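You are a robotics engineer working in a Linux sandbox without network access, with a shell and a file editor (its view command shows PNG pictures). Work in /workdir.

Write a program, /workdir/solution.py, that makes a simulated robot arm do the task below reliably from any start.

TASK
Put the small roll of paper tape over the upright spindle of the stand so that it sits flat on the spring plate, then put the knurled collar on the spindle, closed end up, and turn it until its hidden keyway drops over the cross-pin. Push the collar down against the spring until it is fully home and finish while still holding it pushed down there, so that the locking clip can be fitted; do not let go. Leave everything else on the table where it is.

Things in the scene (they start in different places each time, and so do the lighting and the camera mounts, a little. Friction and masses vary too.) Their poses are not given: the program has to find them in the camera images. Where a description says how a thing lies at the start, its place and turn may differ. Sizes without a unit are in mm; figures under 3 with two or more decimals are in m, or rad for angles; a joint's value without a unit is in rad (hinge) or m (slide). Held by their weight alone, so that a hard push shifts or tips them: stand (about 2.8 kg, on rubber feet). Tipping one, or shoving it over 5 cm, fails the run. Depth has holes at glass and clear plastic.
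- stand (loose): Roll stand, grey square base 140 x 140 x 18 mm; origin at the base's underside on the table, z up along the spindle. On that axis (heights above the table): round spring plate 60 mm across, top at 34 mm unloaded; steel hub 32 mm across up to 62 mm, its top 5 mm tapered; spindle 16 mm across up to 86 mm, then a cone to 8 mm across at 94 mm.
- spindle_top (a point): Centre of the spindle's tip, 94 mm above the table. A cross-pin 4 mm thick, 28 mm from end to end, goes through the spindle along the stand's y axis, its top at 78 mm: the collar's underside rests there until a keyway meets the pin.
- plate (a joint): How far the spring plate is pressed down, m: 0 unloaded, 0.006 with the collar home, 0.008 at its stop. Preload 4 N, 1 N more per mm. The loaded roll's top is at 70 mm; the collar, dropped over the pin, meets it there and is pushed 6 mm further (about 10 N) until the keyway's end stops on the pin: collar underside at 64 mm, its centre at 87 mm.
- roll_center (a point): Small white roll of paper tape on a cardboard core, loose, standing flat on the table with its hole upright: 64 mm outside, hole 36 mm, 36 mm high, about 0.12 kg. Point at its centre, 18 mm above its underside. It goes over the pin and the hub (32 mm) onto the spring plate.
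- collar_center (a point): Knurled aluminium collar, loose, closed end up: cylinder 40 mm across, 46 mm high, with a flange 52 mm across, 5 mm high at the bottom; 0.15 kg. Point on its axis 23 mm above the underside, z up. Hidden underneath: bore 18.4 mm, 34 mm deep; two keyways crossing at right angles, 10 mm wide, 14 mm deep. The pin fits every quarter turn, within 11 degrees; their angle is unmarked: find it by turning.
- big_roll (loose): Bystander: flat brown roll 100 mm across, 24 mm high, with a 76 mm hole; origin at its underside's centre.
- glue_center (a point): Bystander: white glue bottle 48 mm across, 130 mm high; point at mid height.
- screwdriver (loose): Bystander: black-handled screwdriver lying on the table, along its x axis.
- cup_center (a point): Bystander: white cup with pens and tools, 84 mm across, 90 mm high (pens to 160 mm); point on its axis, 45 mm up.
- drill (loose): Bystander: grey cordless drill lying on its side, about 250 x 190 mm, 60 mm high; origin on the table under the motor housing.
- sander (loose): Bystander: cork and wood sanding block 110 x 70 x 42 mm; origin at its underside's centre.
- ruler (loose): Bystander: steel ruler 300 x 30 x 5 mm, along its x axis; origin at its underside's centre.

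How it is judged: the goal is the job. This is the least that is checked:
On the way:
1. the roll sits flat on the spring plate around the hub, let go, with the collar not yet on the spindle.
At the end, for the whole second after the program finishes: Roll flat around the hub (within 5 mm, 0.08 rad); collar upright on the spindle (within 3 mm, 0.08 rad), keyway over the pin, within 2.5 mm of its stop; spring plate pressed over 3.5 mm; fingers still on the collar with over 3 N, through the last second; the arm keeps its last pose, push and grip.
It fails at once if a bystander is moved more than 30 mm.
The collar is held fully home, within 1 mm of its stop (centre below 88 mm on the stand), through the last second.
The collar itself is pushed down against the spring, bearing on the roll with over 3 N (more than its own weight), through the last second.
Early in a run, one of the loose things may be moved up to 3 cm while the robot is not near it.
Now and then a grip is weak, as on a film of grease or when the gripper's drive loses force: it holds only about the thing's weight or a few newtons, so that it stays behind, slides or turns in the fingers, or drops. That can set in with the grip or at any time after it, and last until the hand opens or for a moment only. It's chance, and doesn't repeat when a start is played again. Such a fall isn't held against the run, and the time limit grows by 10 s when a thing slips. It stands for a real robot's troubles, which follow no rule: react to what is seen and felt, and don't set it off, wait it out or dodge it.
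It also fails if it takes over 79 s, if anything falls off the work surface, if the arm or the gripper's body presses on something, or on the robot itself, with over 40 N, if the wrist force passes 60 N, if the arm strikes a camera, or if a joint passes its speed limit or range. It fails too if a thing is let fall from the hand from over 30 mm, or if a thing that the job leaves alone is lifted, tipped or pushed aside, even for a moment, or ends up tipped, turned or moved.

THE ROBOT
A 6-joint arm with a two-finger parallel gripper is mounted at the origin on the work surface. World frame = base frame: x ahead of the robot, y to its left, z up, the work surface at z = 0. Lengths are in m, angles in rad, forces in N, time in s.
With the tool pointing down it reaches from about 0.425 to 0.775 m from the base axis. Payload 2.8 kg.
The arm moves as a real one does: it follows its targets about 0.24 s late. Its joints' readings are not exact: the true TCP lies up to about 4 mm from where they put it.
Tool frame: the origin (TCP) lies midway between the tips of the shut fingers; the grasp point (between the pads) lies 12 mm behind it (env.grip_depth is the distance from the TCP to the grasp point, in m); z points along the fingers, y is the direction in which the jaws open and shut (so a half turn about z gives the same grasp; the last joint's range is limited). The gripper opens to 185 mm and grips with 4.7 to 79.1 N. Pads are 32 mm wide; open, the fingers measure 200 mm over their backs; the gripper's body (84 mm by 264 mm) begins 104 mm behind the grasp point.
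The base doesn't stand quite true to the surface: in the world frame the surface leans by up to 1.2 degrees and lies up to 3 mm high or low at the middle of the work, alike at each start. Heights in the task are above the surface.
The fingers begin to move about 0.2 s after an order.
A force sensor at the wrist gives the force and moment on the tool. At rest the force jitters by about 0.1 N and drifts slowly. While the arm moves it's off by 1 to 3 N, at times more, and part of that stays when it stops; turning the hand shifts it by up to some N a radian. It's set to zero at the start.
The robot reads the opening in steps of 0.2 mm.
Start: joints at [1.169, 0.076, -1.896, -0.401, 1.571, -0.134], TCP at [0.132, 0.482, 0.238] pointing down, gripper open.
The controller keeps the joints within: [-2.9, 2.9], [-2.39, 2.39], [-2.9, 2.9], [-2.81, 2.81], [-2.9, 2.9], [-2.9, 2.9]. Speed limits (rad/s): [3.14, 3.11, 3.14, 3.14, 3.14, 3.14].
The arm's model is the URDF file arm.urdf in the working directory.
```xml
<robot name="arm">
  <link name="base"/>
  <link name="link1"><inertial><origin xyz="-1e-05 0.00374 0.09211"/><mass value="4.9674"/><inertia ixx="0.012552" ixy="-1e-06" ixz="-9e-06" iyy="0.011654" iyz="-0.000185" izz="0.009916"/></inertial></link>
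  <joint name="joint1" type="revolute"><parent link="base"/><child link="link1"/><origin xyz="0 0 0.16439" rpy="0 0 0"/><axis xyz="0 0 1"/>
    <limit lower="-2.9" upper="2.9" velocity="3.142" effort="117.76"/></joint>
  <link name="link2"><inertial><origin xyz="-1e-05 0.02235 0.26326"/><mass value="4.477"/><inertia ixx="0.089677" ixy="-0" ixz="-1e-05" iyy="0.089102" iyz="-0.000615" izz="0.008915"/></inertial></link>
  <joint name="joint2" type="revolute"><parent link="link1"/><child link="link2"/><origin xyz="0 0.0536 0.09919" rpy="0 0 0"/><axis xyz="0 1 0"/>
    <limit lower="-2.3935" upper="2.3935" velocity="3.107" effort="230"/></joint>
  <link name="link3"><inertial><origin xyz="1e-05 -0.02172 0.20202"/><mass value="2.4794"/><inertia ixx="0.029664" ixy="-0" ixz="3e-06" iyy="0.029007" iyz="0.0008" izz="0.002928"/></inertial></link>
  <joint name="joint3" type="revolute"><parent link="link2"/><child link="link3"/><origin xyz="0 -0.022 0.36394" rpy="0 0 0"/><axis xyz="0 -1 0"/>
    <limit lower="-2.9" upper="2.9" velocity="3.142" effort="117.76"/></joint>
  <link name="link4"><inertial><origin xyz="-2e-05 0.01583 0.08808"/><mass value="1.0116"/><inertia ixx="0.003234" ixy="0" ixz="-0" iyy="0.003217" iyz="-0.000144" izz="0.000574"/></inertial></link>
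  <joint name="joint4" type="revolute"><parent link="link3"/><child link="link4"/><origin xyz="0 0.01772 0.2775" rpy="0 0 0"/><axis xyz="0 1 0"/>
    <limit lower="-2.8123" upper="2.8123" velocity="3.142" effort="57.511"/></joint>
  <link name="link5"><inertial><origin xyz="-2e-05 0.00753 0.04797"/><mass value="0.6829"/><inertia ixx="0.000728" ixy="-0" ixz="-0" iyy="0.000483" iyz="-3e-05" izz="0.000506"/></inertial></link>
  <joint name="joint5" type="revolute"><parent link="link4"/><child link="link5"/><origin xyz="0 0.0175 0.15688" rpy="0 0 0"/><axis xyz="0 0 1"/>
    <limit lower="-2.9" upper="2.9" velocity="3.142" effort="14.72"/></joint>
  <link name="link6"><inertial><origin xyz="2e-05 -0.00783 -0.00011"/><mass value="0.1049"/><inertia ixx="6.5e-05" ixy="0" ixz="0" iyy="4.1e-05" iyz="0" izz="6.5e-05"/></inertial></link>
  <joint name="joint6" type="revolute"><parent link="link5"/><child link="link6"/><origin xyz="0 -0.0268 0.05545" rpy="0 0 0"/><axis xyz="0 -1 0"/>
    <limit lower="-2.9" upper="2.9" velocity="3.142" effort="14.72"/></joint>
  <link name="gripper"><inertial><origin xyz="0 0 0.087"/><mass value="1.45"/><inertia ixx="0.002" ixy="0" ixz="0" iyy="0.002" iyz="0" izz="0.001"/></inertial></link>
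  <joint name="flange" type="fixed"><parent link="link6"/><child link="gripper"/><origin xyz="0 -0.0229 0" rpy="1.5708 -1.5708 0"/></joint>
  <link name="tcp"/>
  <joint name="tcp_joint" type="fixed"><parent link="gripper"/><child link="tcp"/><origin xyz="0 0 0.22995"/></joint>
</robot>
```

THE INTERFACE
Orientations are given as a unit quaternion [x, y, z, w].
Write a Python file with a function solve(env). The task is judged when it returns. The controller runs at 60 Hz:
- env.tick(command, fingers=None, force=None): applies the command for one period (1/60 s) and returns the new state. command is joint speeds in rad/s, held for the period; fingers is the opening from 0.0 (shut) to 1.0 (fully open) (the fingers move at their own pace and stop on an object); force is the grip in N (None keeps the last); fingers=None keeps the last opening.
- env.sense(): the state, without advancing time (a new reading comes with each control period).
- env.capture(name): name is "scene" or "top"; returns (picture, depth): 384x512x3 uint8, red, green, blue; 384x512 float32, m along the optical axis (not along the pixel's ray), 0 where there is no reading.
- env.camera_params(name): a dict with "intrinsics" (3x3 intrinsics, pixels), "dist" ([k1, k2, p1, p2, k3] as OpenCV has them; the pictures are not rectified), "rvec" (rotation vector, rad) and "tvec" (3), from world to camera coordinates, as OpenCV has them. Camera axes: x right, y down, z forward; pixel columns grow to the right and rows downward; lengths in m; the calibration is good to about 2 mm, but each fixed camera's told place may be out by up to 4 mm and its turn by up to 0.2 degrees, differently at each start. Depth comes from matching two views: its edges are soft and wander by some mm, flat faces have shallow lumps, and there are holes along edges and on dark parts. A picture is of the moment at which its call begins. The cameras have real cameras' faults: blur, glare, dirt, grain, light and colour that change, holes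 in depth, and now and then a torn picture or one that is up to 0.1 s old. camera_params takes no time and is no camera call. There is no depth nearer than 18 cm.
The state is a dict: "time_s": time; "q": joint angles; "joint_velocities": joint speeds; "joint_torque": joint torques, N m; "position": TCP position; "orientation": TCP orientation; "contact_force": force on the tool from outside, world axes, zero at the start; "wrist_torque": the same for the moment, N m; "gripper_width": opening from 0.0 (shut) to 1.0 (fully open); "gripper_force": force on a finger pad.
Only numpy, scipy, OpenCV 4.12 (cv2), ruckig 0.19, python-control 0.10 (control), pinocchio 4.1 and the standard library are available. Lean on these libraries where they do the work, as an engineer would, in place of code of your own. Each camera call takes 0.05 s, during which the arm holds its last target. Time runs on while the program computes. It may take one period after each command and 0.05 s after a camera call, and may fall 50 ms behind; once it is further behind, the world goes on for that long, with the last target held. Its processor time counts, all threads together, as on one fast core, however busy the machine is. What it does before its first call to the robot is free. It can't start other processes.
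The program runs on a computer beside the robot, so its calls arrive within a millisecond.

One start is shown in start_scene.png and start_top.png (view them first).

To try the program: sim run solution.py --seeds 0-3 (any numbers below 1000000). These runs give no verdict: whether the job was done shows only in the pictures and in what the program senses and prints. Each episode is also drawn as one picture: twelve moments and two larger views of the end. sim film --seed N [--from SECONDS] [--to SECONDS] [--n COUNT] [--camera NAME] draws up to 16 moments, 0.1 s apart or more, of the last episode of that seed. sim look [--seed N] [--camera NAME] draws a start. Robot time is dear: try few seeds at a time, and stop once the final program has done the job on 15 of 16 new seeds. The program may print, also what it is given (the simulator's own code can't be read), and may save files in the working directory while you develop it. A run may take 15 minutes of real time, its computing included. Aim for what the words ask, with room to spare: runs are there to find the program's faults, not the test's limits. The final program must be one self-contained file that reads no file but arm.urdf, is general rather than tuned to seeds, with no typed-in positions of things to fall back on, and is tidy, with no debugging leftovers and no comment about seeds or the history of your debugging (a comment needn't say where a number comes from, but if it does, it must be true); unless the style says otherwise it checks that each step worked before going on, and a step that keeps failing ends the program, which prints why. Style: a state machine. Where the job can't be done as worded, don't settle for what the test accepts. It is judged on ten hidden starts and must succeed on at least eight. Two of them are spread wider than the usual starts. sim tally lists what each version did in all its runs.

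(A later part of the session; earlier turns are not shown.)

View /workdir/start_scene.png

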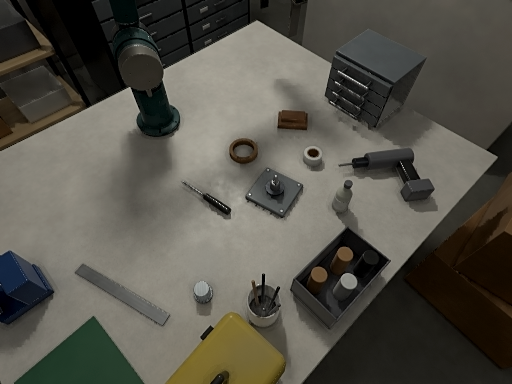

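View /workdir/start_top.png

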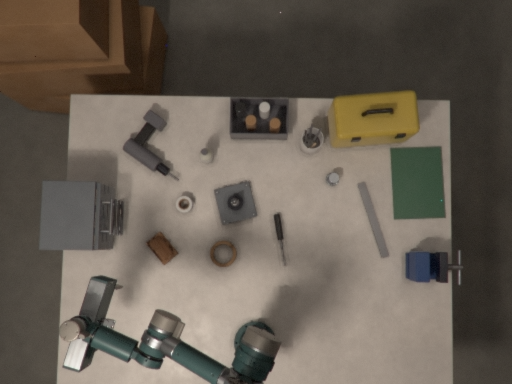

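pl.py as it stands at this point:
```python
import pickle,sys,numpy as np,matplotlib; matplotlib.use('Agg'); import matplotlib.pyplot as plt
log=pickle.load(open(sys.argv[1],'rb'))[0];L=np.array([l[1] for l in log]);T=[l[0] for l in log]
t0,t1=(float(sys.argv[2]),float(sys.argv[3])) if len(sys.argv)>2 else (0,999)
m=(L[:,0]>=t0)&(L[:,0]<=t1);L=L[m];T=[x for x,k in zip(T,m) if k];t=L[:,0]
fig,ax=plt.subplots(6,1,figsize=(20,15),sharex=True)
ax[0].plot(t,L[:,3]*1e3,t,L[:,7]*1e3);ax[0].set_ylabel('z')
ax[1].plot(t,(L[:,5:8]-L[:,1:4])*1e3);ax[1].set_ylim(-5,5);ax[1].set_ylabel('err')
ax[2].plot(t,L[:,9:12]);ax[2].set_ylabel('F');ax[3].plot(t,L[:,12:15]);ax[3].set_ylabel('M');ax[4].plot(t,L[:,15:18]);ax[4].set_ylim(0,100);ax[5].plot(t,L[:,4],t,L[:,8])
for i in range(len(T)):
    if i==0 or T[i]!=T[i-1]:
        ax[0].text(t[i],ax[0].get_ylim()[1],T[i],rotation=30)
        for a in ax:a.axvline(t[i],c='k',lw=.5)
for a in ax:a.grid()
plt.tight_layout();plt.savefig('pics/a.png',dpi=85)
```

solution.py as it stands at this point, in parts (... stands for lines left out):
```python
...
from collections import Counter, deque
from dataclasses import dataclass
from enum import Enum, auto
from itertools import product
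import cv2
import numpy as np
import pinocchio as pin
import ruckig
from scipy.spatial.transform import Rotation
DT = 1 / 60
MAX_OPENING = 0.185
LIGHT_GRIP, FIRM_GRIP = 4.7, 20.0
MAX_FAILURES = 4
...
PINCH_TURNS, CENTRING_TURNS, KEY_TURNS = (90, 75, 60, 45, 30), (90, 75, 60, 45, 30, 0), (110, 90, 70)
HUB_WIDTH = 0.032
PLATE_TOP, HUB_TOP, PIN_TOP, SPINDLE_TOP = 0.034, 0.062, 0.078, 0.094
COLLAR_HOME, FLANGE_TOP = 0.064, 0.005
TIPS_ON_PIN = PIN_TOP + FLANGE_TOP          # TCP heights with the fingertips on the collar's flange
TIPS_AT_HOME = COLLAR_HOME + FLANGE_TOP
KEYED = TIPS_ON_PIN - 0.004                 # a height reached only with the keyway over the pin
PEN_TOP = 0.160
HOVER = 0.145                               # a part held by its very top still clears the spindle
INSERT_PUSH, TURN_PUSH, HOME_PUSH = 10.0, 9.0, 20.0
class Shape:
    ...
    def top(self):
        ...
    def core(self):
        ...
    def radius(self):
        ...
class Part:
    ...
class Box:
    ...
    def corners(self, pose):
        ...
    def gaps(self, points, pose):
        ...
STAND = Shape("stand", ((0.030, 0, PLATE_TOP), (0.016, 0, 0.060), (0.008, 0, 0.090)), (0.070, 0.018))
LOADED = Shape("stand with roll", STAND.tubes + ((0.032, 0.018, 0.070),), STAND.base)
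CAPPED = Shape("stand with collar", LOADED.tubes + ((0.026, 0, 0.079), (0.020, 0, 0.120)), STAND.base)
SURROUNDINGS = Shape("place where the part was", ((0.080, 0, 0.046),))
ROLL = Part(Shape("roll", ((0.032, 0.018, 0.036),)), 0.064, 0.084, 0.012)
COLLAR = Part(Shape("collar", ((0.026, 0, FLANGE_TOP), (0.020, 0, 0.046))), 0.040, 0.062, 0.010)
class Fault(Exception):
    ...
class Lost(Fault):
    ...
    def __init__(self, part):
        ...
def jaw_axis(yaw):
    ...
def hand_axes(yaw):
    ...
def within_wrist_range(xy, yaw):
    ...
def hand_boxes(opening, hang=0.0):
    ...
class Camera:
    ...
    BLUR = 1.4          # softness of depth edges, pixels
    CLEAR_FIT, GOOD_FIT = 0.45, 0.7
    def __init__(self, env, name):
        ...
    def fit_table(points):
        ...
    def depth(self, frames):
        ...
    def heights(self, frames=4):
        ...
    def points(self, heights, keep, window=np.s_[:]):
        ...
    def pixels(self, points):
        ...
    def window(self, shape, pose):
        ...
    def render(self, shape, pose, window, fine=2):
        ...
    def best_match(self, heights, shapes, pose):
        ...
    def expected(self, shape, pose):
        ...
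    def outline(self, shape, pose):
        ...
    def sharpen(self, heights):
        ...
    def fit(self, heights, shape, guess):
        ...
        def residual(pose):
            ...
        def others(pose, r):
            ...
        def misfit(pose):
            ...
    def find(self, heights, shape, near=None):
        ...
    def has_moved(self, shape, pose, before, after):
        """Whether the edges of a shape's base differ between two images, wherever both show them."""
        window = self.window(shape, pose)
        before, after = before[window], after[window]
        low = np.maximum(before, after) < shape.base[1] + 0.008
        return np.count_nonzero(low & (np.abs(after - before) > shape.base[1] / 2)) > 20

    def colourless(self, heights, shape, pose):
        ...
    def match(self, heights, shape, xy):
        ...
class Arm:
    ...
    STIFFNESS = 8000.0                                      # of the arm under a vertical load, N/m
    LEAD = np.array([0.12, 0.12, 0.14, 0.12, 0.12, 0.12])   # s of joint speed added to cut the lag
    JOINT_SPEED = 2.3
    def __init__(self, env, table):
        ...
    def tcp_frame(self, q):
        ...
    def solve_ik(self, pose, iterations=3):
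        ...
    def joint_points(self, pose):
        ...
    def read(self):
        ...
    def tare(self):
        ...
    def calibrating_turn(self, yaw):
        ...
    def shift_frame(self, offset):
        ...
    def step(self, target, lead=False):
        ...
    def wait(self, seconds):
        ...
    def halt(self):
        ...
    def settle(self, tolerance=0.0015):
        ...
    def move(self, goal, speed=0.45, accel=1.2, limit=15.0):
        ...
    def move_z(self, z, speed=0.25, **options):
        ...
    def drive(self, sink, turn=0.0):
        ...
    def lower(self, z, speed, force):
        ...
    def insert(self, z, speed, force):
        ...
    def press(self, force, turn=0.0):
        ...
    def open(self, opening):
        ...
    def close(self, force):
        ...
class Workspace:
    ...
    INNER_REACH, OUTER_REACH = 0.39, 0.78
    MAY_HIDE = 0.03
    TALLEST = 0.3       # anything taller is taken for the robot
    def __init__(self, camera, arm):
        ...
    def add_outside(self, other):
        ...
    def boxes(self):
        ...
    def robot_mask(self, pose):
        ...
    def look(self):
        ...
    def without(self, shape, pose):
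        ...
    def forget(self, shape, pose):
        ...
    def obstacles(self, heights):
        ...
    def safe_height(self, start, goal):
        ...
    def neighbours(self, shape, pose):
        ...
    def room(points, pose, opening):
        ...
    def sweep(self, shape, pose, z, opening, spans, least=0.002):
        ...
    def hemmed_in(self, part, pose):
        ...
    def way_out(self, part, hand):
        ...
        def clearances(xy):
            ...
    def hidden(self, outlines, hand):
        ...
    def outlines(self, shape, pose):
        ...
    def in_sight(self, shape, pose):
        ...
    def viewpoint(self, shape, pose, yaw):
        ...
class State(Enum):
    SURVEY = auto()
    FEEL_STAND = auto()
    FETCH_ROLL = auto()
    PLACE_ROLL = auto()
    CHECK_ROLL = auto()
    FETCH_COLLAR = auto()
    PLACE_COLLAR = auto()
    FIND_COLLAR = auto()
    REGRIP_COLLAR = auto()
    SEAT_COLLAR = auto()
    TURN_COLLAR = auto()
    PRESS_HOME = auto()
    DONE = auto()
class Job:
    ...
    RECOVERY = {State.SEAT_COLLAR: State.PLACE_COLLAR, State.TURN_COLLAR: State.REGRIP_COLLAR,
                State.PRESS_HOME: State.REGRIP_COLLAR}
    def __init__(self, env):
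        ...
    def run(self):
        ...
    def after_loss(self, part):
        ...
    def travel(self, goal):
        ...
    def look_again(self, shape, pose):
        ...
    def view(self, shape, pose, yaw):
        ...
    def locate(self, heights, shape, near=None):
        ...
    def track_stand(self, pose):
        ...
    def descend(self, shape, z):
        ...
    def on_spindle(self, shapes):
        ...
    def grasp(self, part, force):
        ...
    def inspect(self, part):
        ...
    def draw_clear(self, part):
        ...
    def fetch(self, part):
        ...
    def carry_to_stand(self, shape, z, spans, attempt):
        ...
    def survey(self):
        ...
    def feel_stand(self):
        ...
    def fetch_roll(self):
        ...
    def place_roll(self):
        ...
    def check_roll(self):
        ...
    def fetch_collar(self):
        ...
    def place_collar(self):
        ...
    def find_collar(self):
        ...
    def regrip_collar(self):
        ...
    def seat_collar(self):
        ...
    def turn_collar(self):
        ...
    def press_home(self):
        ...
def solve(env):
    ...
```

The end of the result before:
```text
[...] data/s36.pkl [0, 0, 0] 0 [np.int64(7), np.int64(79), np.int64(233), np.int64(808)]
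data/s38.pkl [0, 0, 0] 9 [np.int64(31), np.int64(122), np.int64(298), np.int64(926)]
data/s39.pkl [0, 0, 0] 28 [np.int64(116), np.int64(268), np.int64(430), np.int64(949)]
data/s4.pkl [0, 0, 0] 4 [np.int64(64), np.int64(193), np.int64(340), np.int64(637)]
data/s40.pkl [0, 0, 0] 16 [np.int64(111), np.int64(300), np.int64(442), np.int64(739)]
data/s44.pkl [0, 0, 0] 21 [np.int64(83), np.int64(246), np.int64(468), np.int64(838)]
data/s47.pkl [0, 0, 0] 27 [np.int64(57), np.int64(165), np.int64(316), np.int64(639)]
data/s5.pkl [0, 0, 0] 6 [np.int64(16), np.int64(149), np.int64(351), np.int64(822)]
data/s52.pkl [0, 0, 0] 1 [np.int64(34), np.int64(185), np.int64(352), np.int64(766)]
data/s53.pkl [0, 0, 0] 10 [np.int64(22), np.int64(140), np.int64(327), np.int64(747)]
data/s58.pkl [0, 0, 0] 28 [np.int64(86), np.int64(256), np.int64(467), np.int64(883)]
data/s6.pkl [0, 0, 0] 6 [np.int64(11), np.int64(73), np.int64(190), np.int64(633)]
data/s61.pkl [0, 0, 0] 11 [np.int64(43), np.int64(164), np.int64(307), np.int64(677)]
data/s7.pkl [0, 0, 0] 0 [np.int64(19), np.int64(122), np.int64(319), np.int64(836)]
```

```bash
cd /workdir && sed -i 's|> shape.base\[1\] / 2)) > 20|> shape.base[1] / 2)) > 100|' solution.py && cat solution.py dbg_tail.py > dbg.py && sim run dbg.py --seeds 3010 | grep -v drawn;  sim run dbg.py --seeds 3014 | grep -v drawn; (cat dbg.py; echo; echo "Camera.has_moved=lambda *a:False") > inj4.py; sim run inj4.py --seeds 3014
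```

```text
seed 3010: ran (56.62 s, 1.58 s of it while the program computed)
  peaks (forces smoothed over 0.04 s; joint_speed as a share of its limit): {'wrist_N': 27.69, 'joint_speed': 0.51}
  printed:
    Collar held home with 18 N at 55.3 s.
    data/r3618.pkl survey@0.3 [stand 0.24 [496.4 -16.8]] [roll 0.25 [ 590.2 -269.2]] [collar 0.84 [638.  355.2]] [collar 0.53 [656.7 254.9]] [collar 0.28 [669.  249.6]] feel_stand@0.3 sw[ 73. -17.] [stand 0.22 [496.4 -15.8]] sw[ 73. -17.] bias(0.5-2.3j) [stand 0.26 [495.8 -15.5]] [stand 0.26 [495.9 -15.8]] shift[-2.1 -0.3 -2.3] fetch_roll@14.8 sw[ -15. -105.] [roll 0.25 [ 609.4 -247.5]] sw[-17.  43.] place_roll@23.3 sw[43. 43.] [stand 0.23 [495.6 -15.7]] sw[43. 43.] check_roll@29.2 [stand 0.61 [495.2 -15.4]] [stand with roll 0.33 [496.5 -16.5]] bm[ 4.1 12.8  4.1] fetch_collar@30.6 sw[ 45. -45.] [collar 0.30 [670.  248.1]] sw[-55. -55.] sw[-66. -36.] [collar 0.02 [619.  218.4]] sw[-66. -36.] place_collar@45.9 [stand with roll 0.30 [497.1 -16. ]] sw[ -37. -147.] turn_collar@49.8 press_home@52.5
    end z 68.7 F [-3.   0.9 18. ] xy [-0.2 -0.2]
1 run
seed 3014: ran (53.3 s, 1.72 s of it while the program computed)
  peaks (forces smoothed over 0.04 s; joint_speed as a share of its limit): {'wrist_N': 20.36, 'joint_speed': 0.53}
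  printed:
    5.8 s, FEEL_STAND: the stand has just been moved
    Collar held home with 21 N at 52.0 s.
    data/r3948.pkl survey@0.3 [stand 0.19 [524.5 -99.3]] [roll 0.22 [498.6 363.4]] [collar 0.24 [ 584.3 -256.1]] feel_stand@0.3 sw[ 34. -56.] [stand 0.18 [524.4 -99.2]] sw[ 34. -56.] feel_stand@5.8 sw[ 34. 124.] [stand 0.17 [506.6 -80.3]] sw[ 36. -54.] bias(-2.6+0.7j) [stand 0.15 [506.8 -79.7]] [stand 0.17 [505.7 -80.1]] shift[-1.2 -3.1  0.2] fetch_roll@17.3 sw[ 41. 131.] [roll -0.05 [497.9 363.9]] sw[ 41. 131.] place_roll@26.7 [stand 0.17 [506.2 -80.3]] sw[131. 131.] check_roll@32.7 [stand 0.68 [505.3 -77.9]] [stand with roll 0.20 [505.8 -78.6]] bm[ 2.5 15.2  2.5] fetch_collar@34.0 sw[91.  1.] [collar -0.05 [ 585.6 -256.2]] sw[91.  1.] place_collar@42.9 sw[   1. -109.] [stand with roll 0.20 [505.8 -78.7]] sw[ -29. -119.] turn_collar@47.5 press_home@49.0
    end z 68.6 F [-4.7  0.1 20.9] xy [ 0.7 -0.8]
1 run
seed 3014: ran (55.03 s, 1.45 s of it while the program computed)
  peaks (forces smoothed over 0.04 s; joint_speed as a share of its limit): {'wrist_N': 31.35, 'joint_speed': 0.51}
  printed:
    7.5 s, FEEL_STAND: the hand met something on its way
    Collar held home with 20 N at 53.7 s.
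    data/r3948.pkl survey@0.3 [stand 0.19 [524.5 -99.3]] [roll 0.22 [498.6 363.4]] [collar 0.24 [ 584.3 -256.1]] feel_stand@0.3 sw[ 34. -56.] [stand 0.18 [524.4 -99.2]] sw[ 34. -56.] feel_stand@7.5 sw[104. 134.] [stand 0.14 [506.2 -79.3]] sw[106.  16.] bias(-2.5+0.7j) [stand 0.17 [506.6 -76.6]] [stand 0.15 [505.7 -77.8]] shift[-1.5 -3.2  0.3] fetch_roll@19.5 sw[ 41. 131.] [roll -0.04 [499.  363.7]] sw[ 41. 131.] place_roll@28.8 [stand 0.15 [505.4 -76.6]] sw[131. 131.] check_roll@34.8 [stand 0.67 [505.  -76.1]] [stand with roll 0.19 [505.9 -76.8]] bm[ 2.3 15.2  2.3] fetch_collar@36.1 sw[91.  1.] [collar -0.05 [ 585.2 -256.5]] sw[91.  1.] place_collar@45.0 sw[   1. -109.] [stand with roll 0.19 [505.7 -76.9]] sw[   1. -109.] turn_collar@49.5 press_home@51.4
    end z 68.6 F [-2.8  0.4 19.9] xy [ 1.3 -0.3]
seed 3014 drawn, picture: /workdir/pics/film_101_3014.png
1 run
```

```bash
cd /workdir && python pl.py data/r3618.pkl 30 57 && cat > t5.py <<'E'
import pickle,numpy as np,cv2,glob
import matplotlib; matplotlib.use('Agg'); import matplotlib.pyplot as plt
log,looks,_=pickle.load(open('data/r3618.pkl','rb'))
a=looks[0][1].astype(float);b=looks[-1][1].astype(float);w=np.s_[120:240,300:440]
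fig,ax=plt.subplots(1,3,figsize=(18,6));ax[0].imshow(a[w],vmin=0,vmax=.1);ax[1].imshow(b[w],vmin=0,vmax=.1);ax[2].imshow((b-a)[w],vmin=-.02,vmax=.02,cmap='bwr');plt.tight_layout();plt.savefig('pics/b.png',dpi=70)
E
python t5.py
```

View /workdir/pics/a.png

View /workdir/pics/b.png

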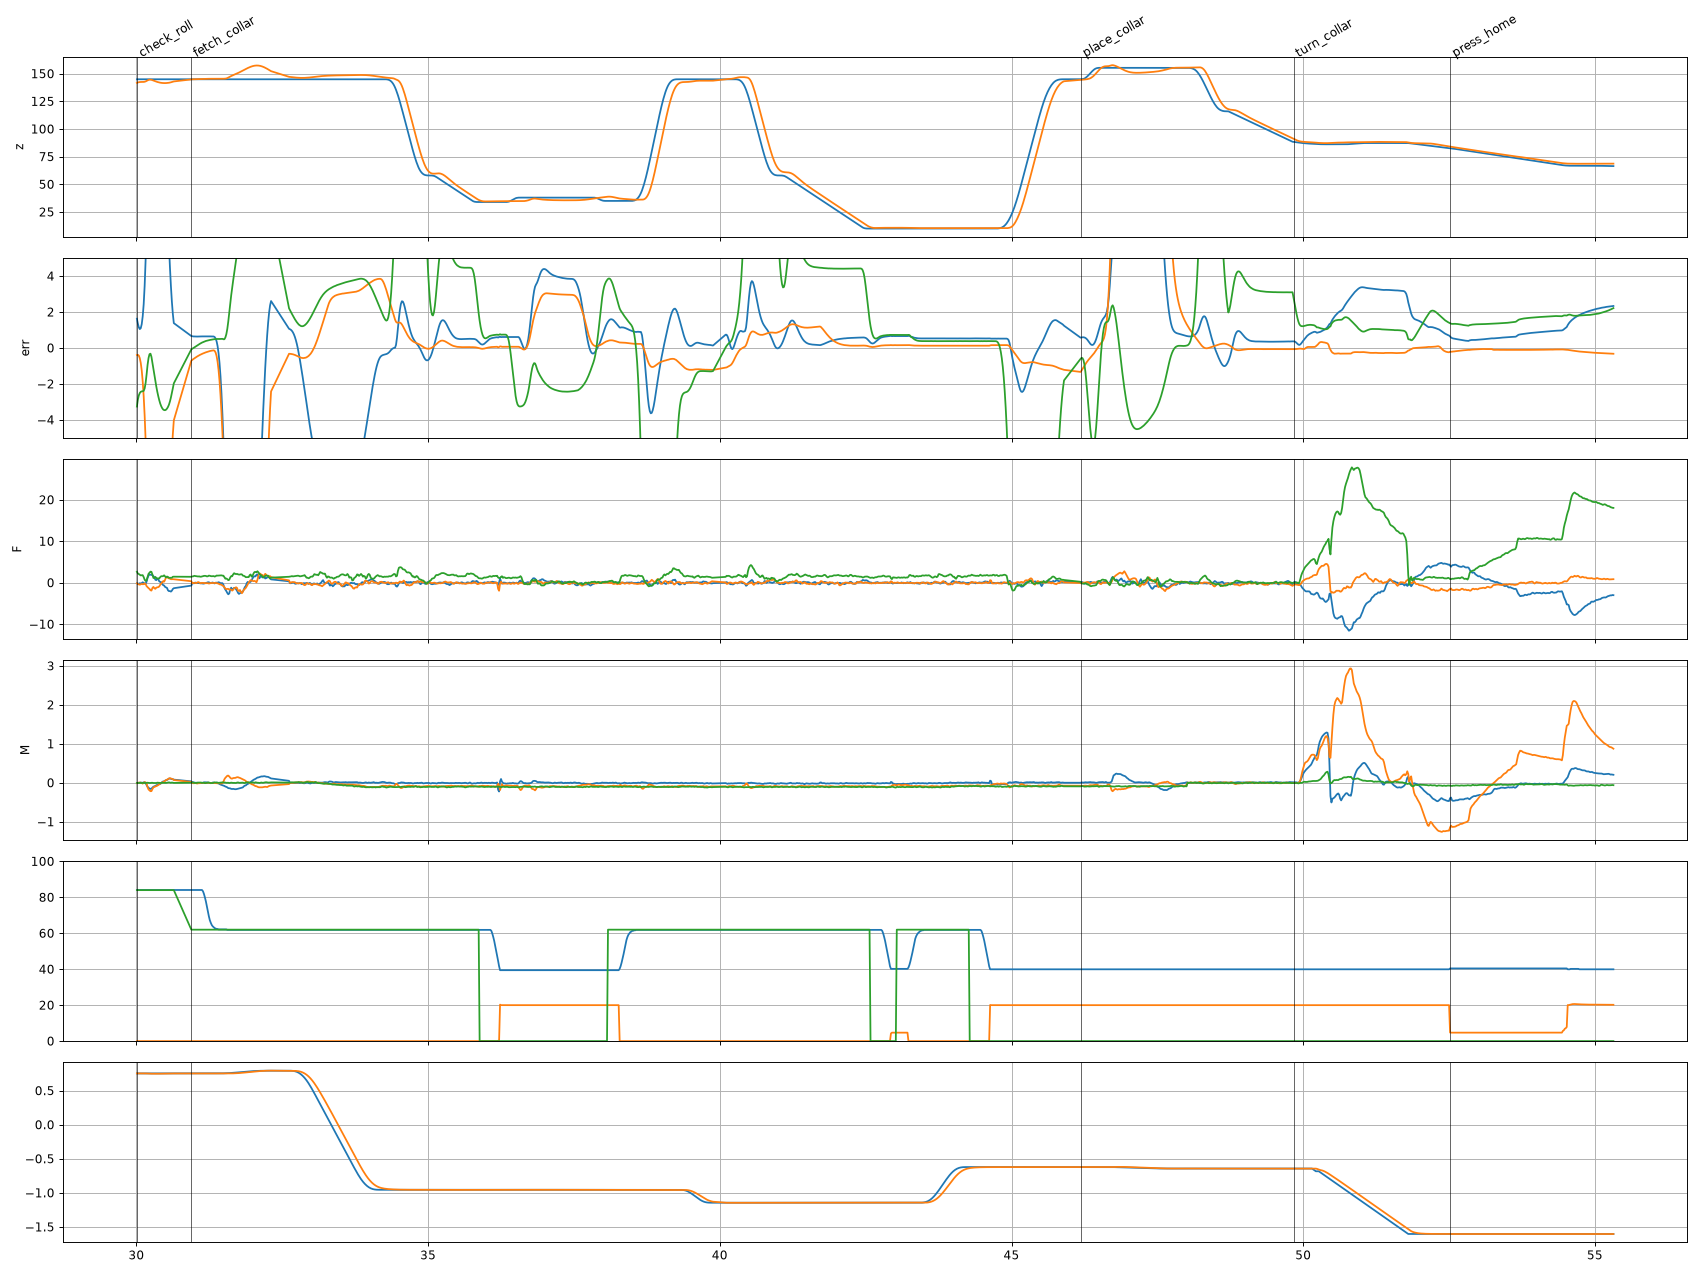

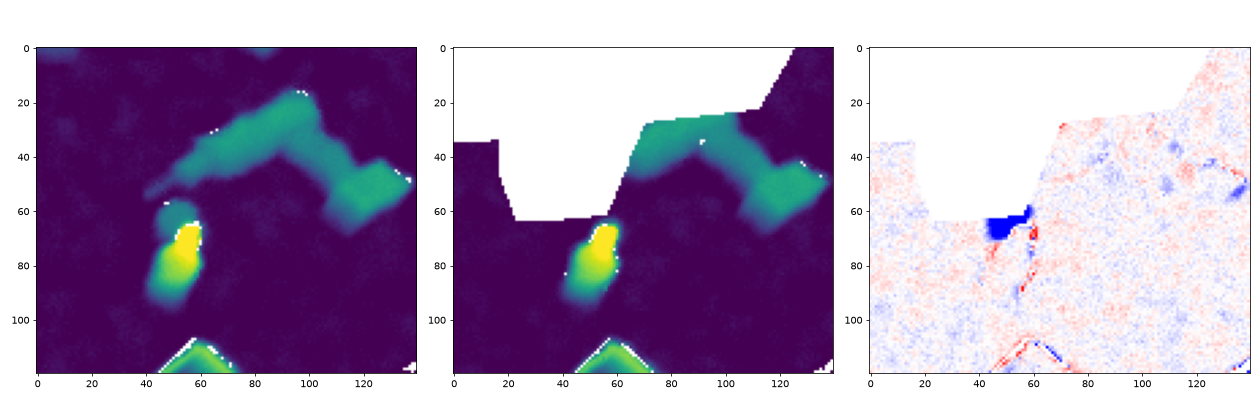

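```bash
cd /workdir && awk 'length>120{print FILENAME": "FNR": "length}' solution.py; python -m pyflakes solution.py 2>/dev/null; sim run solution.py --seeds 4000-4007 | grep -v -e drawn -e printed:
```

```text
seed 4000: ran (49.27 s, 1.28 s of it while the program computed)
  peaks (forces smoothed over 0.04 s; joint_speed as a share of its limit): {'wrist_N': 18.76, 'joint_speed': 0.53}
    Collar held home with 20 N at 48.0 s.
seed 4001: ran (49.2 s, 1.22 s of it while the program computed)
  peaks (forces smoothed over 0.04 s; joint_speed as a share of its limit): {'wrist_N': 18.05, 'joint_speed': 0.51}
    Collar held home with 20 N at 47.9 s.
seed 4002: ran (50.88 s, 1.59 s of it while the program computed)
  peaks (forces smoothed over 0.04 s; joint_speed as a share of its limit): {'wrist_N': 19.48, 'joint_speed': 0.51}
    Collar held home with 21 N at 49.6 s.
seed 4003: ran (61.24 s, 1.66 s of it while the program computed)
  peaks (forces smoothed over 0.04 s; joint_speed as a share of its limit): {'wrist_N': 20.64, 'joint_speed': 0.51}
    14.8 s, FEEL_STAND: the stand has moved since it was felt
    Collar held home with 18 N at 59.9 s.
seed 4004: ran (47.7 s, 1.37 s of it while the program computed)
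  peaks (forces smoothed over 0.04 s; joint_speed as a share of its limit): {'wrist_N': 20.59, 'joint_speed': 0.51}
    Collar held home with 19 N at 46.4 s.
seed 4005: ran (48.11 s, 1.64 s of it while the program computed)
  peaks (forces smoothed over 0.04 s; joint_speed as a share of its limit): {'wrist_N': 19.14, 'joint_speed': 0.53}
    Collar held home with 21 N at 46.8 s.
seed 4006: ran (49.54 s, 1.39 s of it while the program computed)
  peaks (forces smoothed over 0.04 s; joint_speed as a share of its limit): {'wrist_N': 20.34, 'joint_speed': 0.51}
    Collar held home with 22 N at 48.2 s.
seed 4007: ran (48.95 s, 1.28 s of it while the program computed)
  peaks (forces smoothed over 0.04 s; joint_speed as a share of its limit): {'wrist_N': 21.25, 'joint_speed': 0.51}
    Collar held home with 20 N at 47.6 s.
8 run
```

```bash
cd /workdir && sim run solution.py --seeds 4008-4015 | grep -v -e drawn -e printed:
python - <<'E'
import cv2,glob,numpy as np
t=[]
for s in range(4000,4016):
    im=cv2.imread(sorted(glob.glob(f'pics/film_*_{s}.png'))[-1])[675:,600:]
    im=cv2.resize(im[40:400,60:540],None,fx=1,fy=1);cv2.putText(im,str(s),(5,20),0,.7,(0,255,255),2);t.append(im)
cv2.imwrite('pics/m.png',np.vstack([np.hstack(t[i:i+4]) for i in range(0,16,4)]))
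E
```

View /workdir/pics/m.png

```text
seed 4008: ran (48.96 s, 1.51 s of it while the program computed)
  peaks (forces smoothed over 0.04 s; joint_speed as a share of its limit): {'wrist_N': 19.74, 'joint_speed': 0.67}
    Collar held home with 20 N at 47.7 s.
seed 4009: ran (50.07 s, 1.53 s of it while the program computed)
  peaks (forces smoothed over 0.04 s; joint_speed as a share of its limit): {'wrist_N': 19.12, 'joint_speed': 0.51}
    Collar held home with 20 N at 48.8 s.
seed 4010: ran (52.33 s, 1.69 s of it while the program computed)
  peaks (forces smoothed over 0.04 s; joint_speed as a share of its limit): {'wrist_N': 20.79, 'joint_speed': 0.51}
    5.7 s, FEEL_STAND: the stand has just been moved
    Collar held home with 22 N at 51.0 s.
seed 4011: ran (50.43 s, 1.31 s of it while the program computed)
  peaks (forces smoothed over 0.04 s; joint_speed as a share of its limit): {'wrist_N': 21.27, 'joint_speed': 0.67}
    Collar held home with 19 N at 49.1 s.
seed 4012: ran (49.74 s, 1.52 s of it while the program computed)
  peaks (forces smoothed over 0.04 s; joint_speed as a share of its limit): {'wrist_N': 26.51, 'joint_speed': 0.51}
    Collar held home with 27 N at 48.4 s.
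seed 4013: ran (50.13 s, 1.72 s of it while the program computed)
  peaks (forces smoothed over 0.04 s; joint_speed as a share of its limit): {'wrist_N': 22.96, 'joint_speed': 0.51}
    Collar held home with 23 N at 48.8 s.
seed 4014: ran (49.52 s, 1.42 s of it while the program computed)
  peaks (forces smoothed over 0.04 s; joint_speed as a share of its limit): {'wrist_N': 23.08, 'joint_speed': 0.51}
    Collar held home with 21 N at 48.2 s.
seed 4015: ran (48.73 s, 1.05 s of it while the program computed)
  peaks (forces smoothed over 0.04 s; joint_speed as a share of its limit): {'wrist_N': 18.79, 'joint_speed': 0.51}
    Collar held home with 20 N at 47.4 s.
8 run
```

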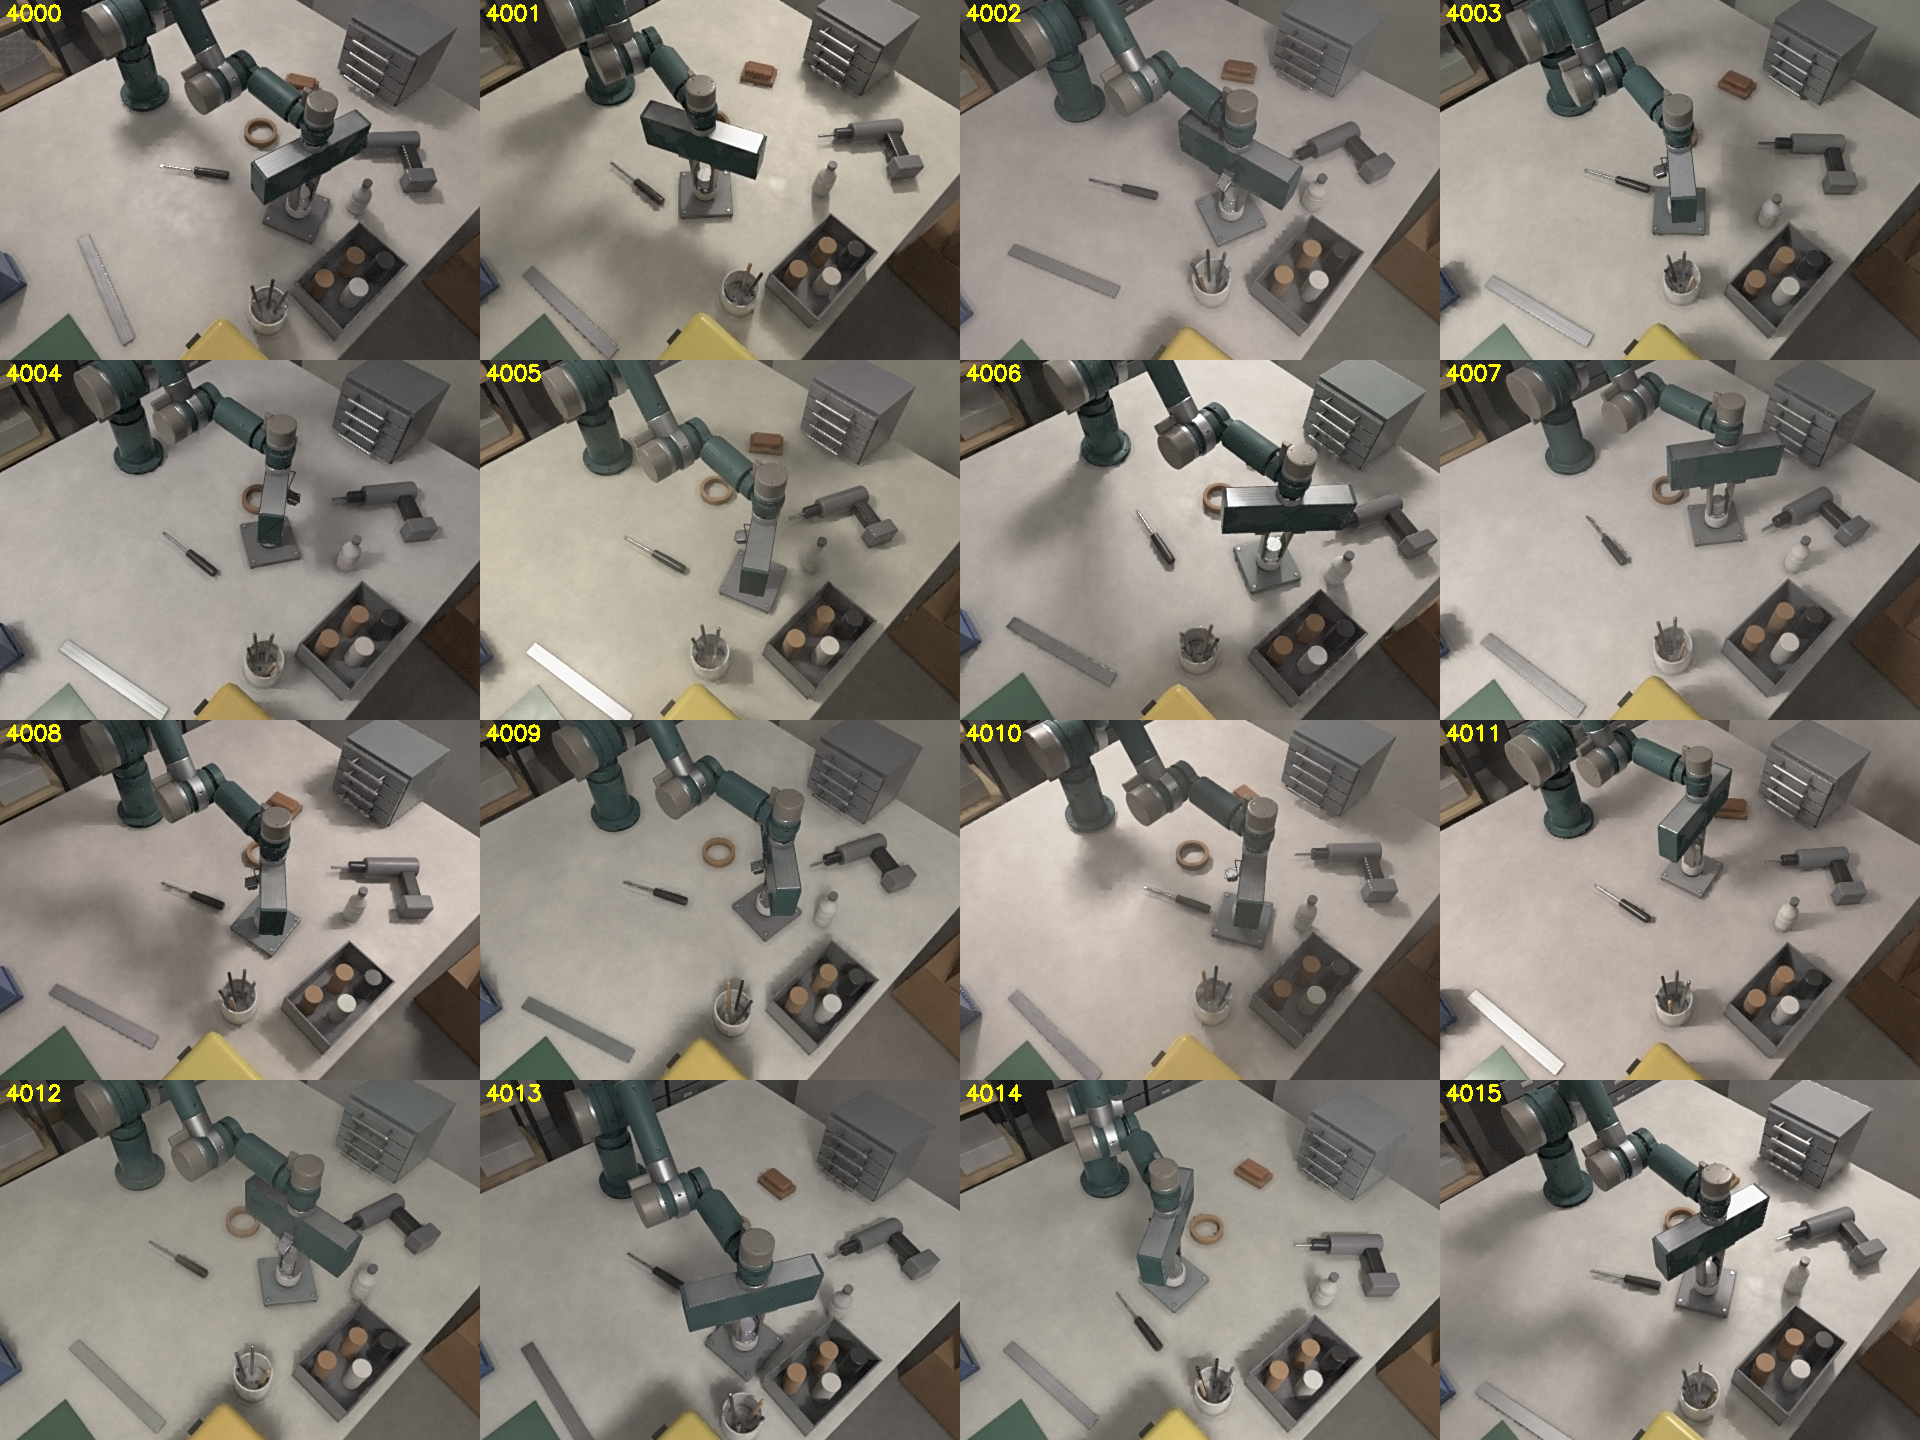

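```bash
cd /workdir && sim tally | tail -40; mkdir -p dev && mv e*.py v*.py t?.py dbg*.py inj*.py probe.py base.py pl.py scan.py final_v1.py data dev/ 2>/dev/null; ls; grep -n -i -E "seed|debug|pickle|open\(['\"]" solution.py
```

```text
versions 1-12: 56 runs
version 13, inj2.py: 1 runs, on seeds 12; peak wrist force 2 N, highest fall 0 mm, largest shift of a thing to be left alone 0 mm
version 14, inj2.py: 1 runs, on seeds 12; peak wrist force 20 N, highest fall 1 mm, largest shift of a thing to be left alone 0 mm
version 15, inj3.py: 1 runs, on seeds 6; peak wrist force 24 N, highest fall 0 mm, largest shift of a thing to be left alone 0 mm
version 16, solution.py: 8 runs, on seeds 1000-1007; peak wrist force 22 N, highest fall 0 mm, largest shift of a thing to be left alone 0 mm
version 17, dbg.py: 1 runs, on seeds 1003; peak wrist force 20 N, highest fall 0 mm, largest shift of a thing to be left alone 0 mm
version 18, solution.py: 8 runs, on seeds 2000-2007; peak wrist force 29 N, highest fall 0 mm, largest shift of a thing to be left alone 0 mm
version 19, dbg.py: 2 runs, on seeds 2003-2004; peak wrist force 20 N, highest fall 0 mm, largest shift of a thing to be left alone 0 mm
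version 20, dbg.py: 4 runs, on seeds 11,2004,3010,3014; peak wrist force 62 N, highest fall 0 mm, largest shift of a thing to be left alone 0 mm
version 21, solution.py: 16 runs, on seeds 3000-3015; peak wrist force 69 N, highest fall 0 mm, largest shift of a thing to be left alone 0 mm
version 22, dbg.py: 2 runs, on seeds 3010,3014; peak wrist force 28 N, highest fall 0 mm, largest shift of a thing to be left alone 0 mm
version 23, inj4.py: 1 runs, on seeds 3014; peak wrist force 31 N, highest fall 0 mm, largest shift of a thing to be left alone 0 mm
version 24, solution.py as it stands: 16 runs, on seeds 4000-4015; peak wrist force 26 N, highest fall 0 mm, largest shift of a thing to be left alone 0 mm
arm.urdf
dev
pics
solution.py
start_scene.png
start_top.png
288:            seeds = [xy for xy in grid if 0.33 < np.hypot(*xy) < 0.84]
290:            seeds = [near[:2]]
295:        matches = [match for xy in seeds for match in self.match(filled, shape, xy)]
```

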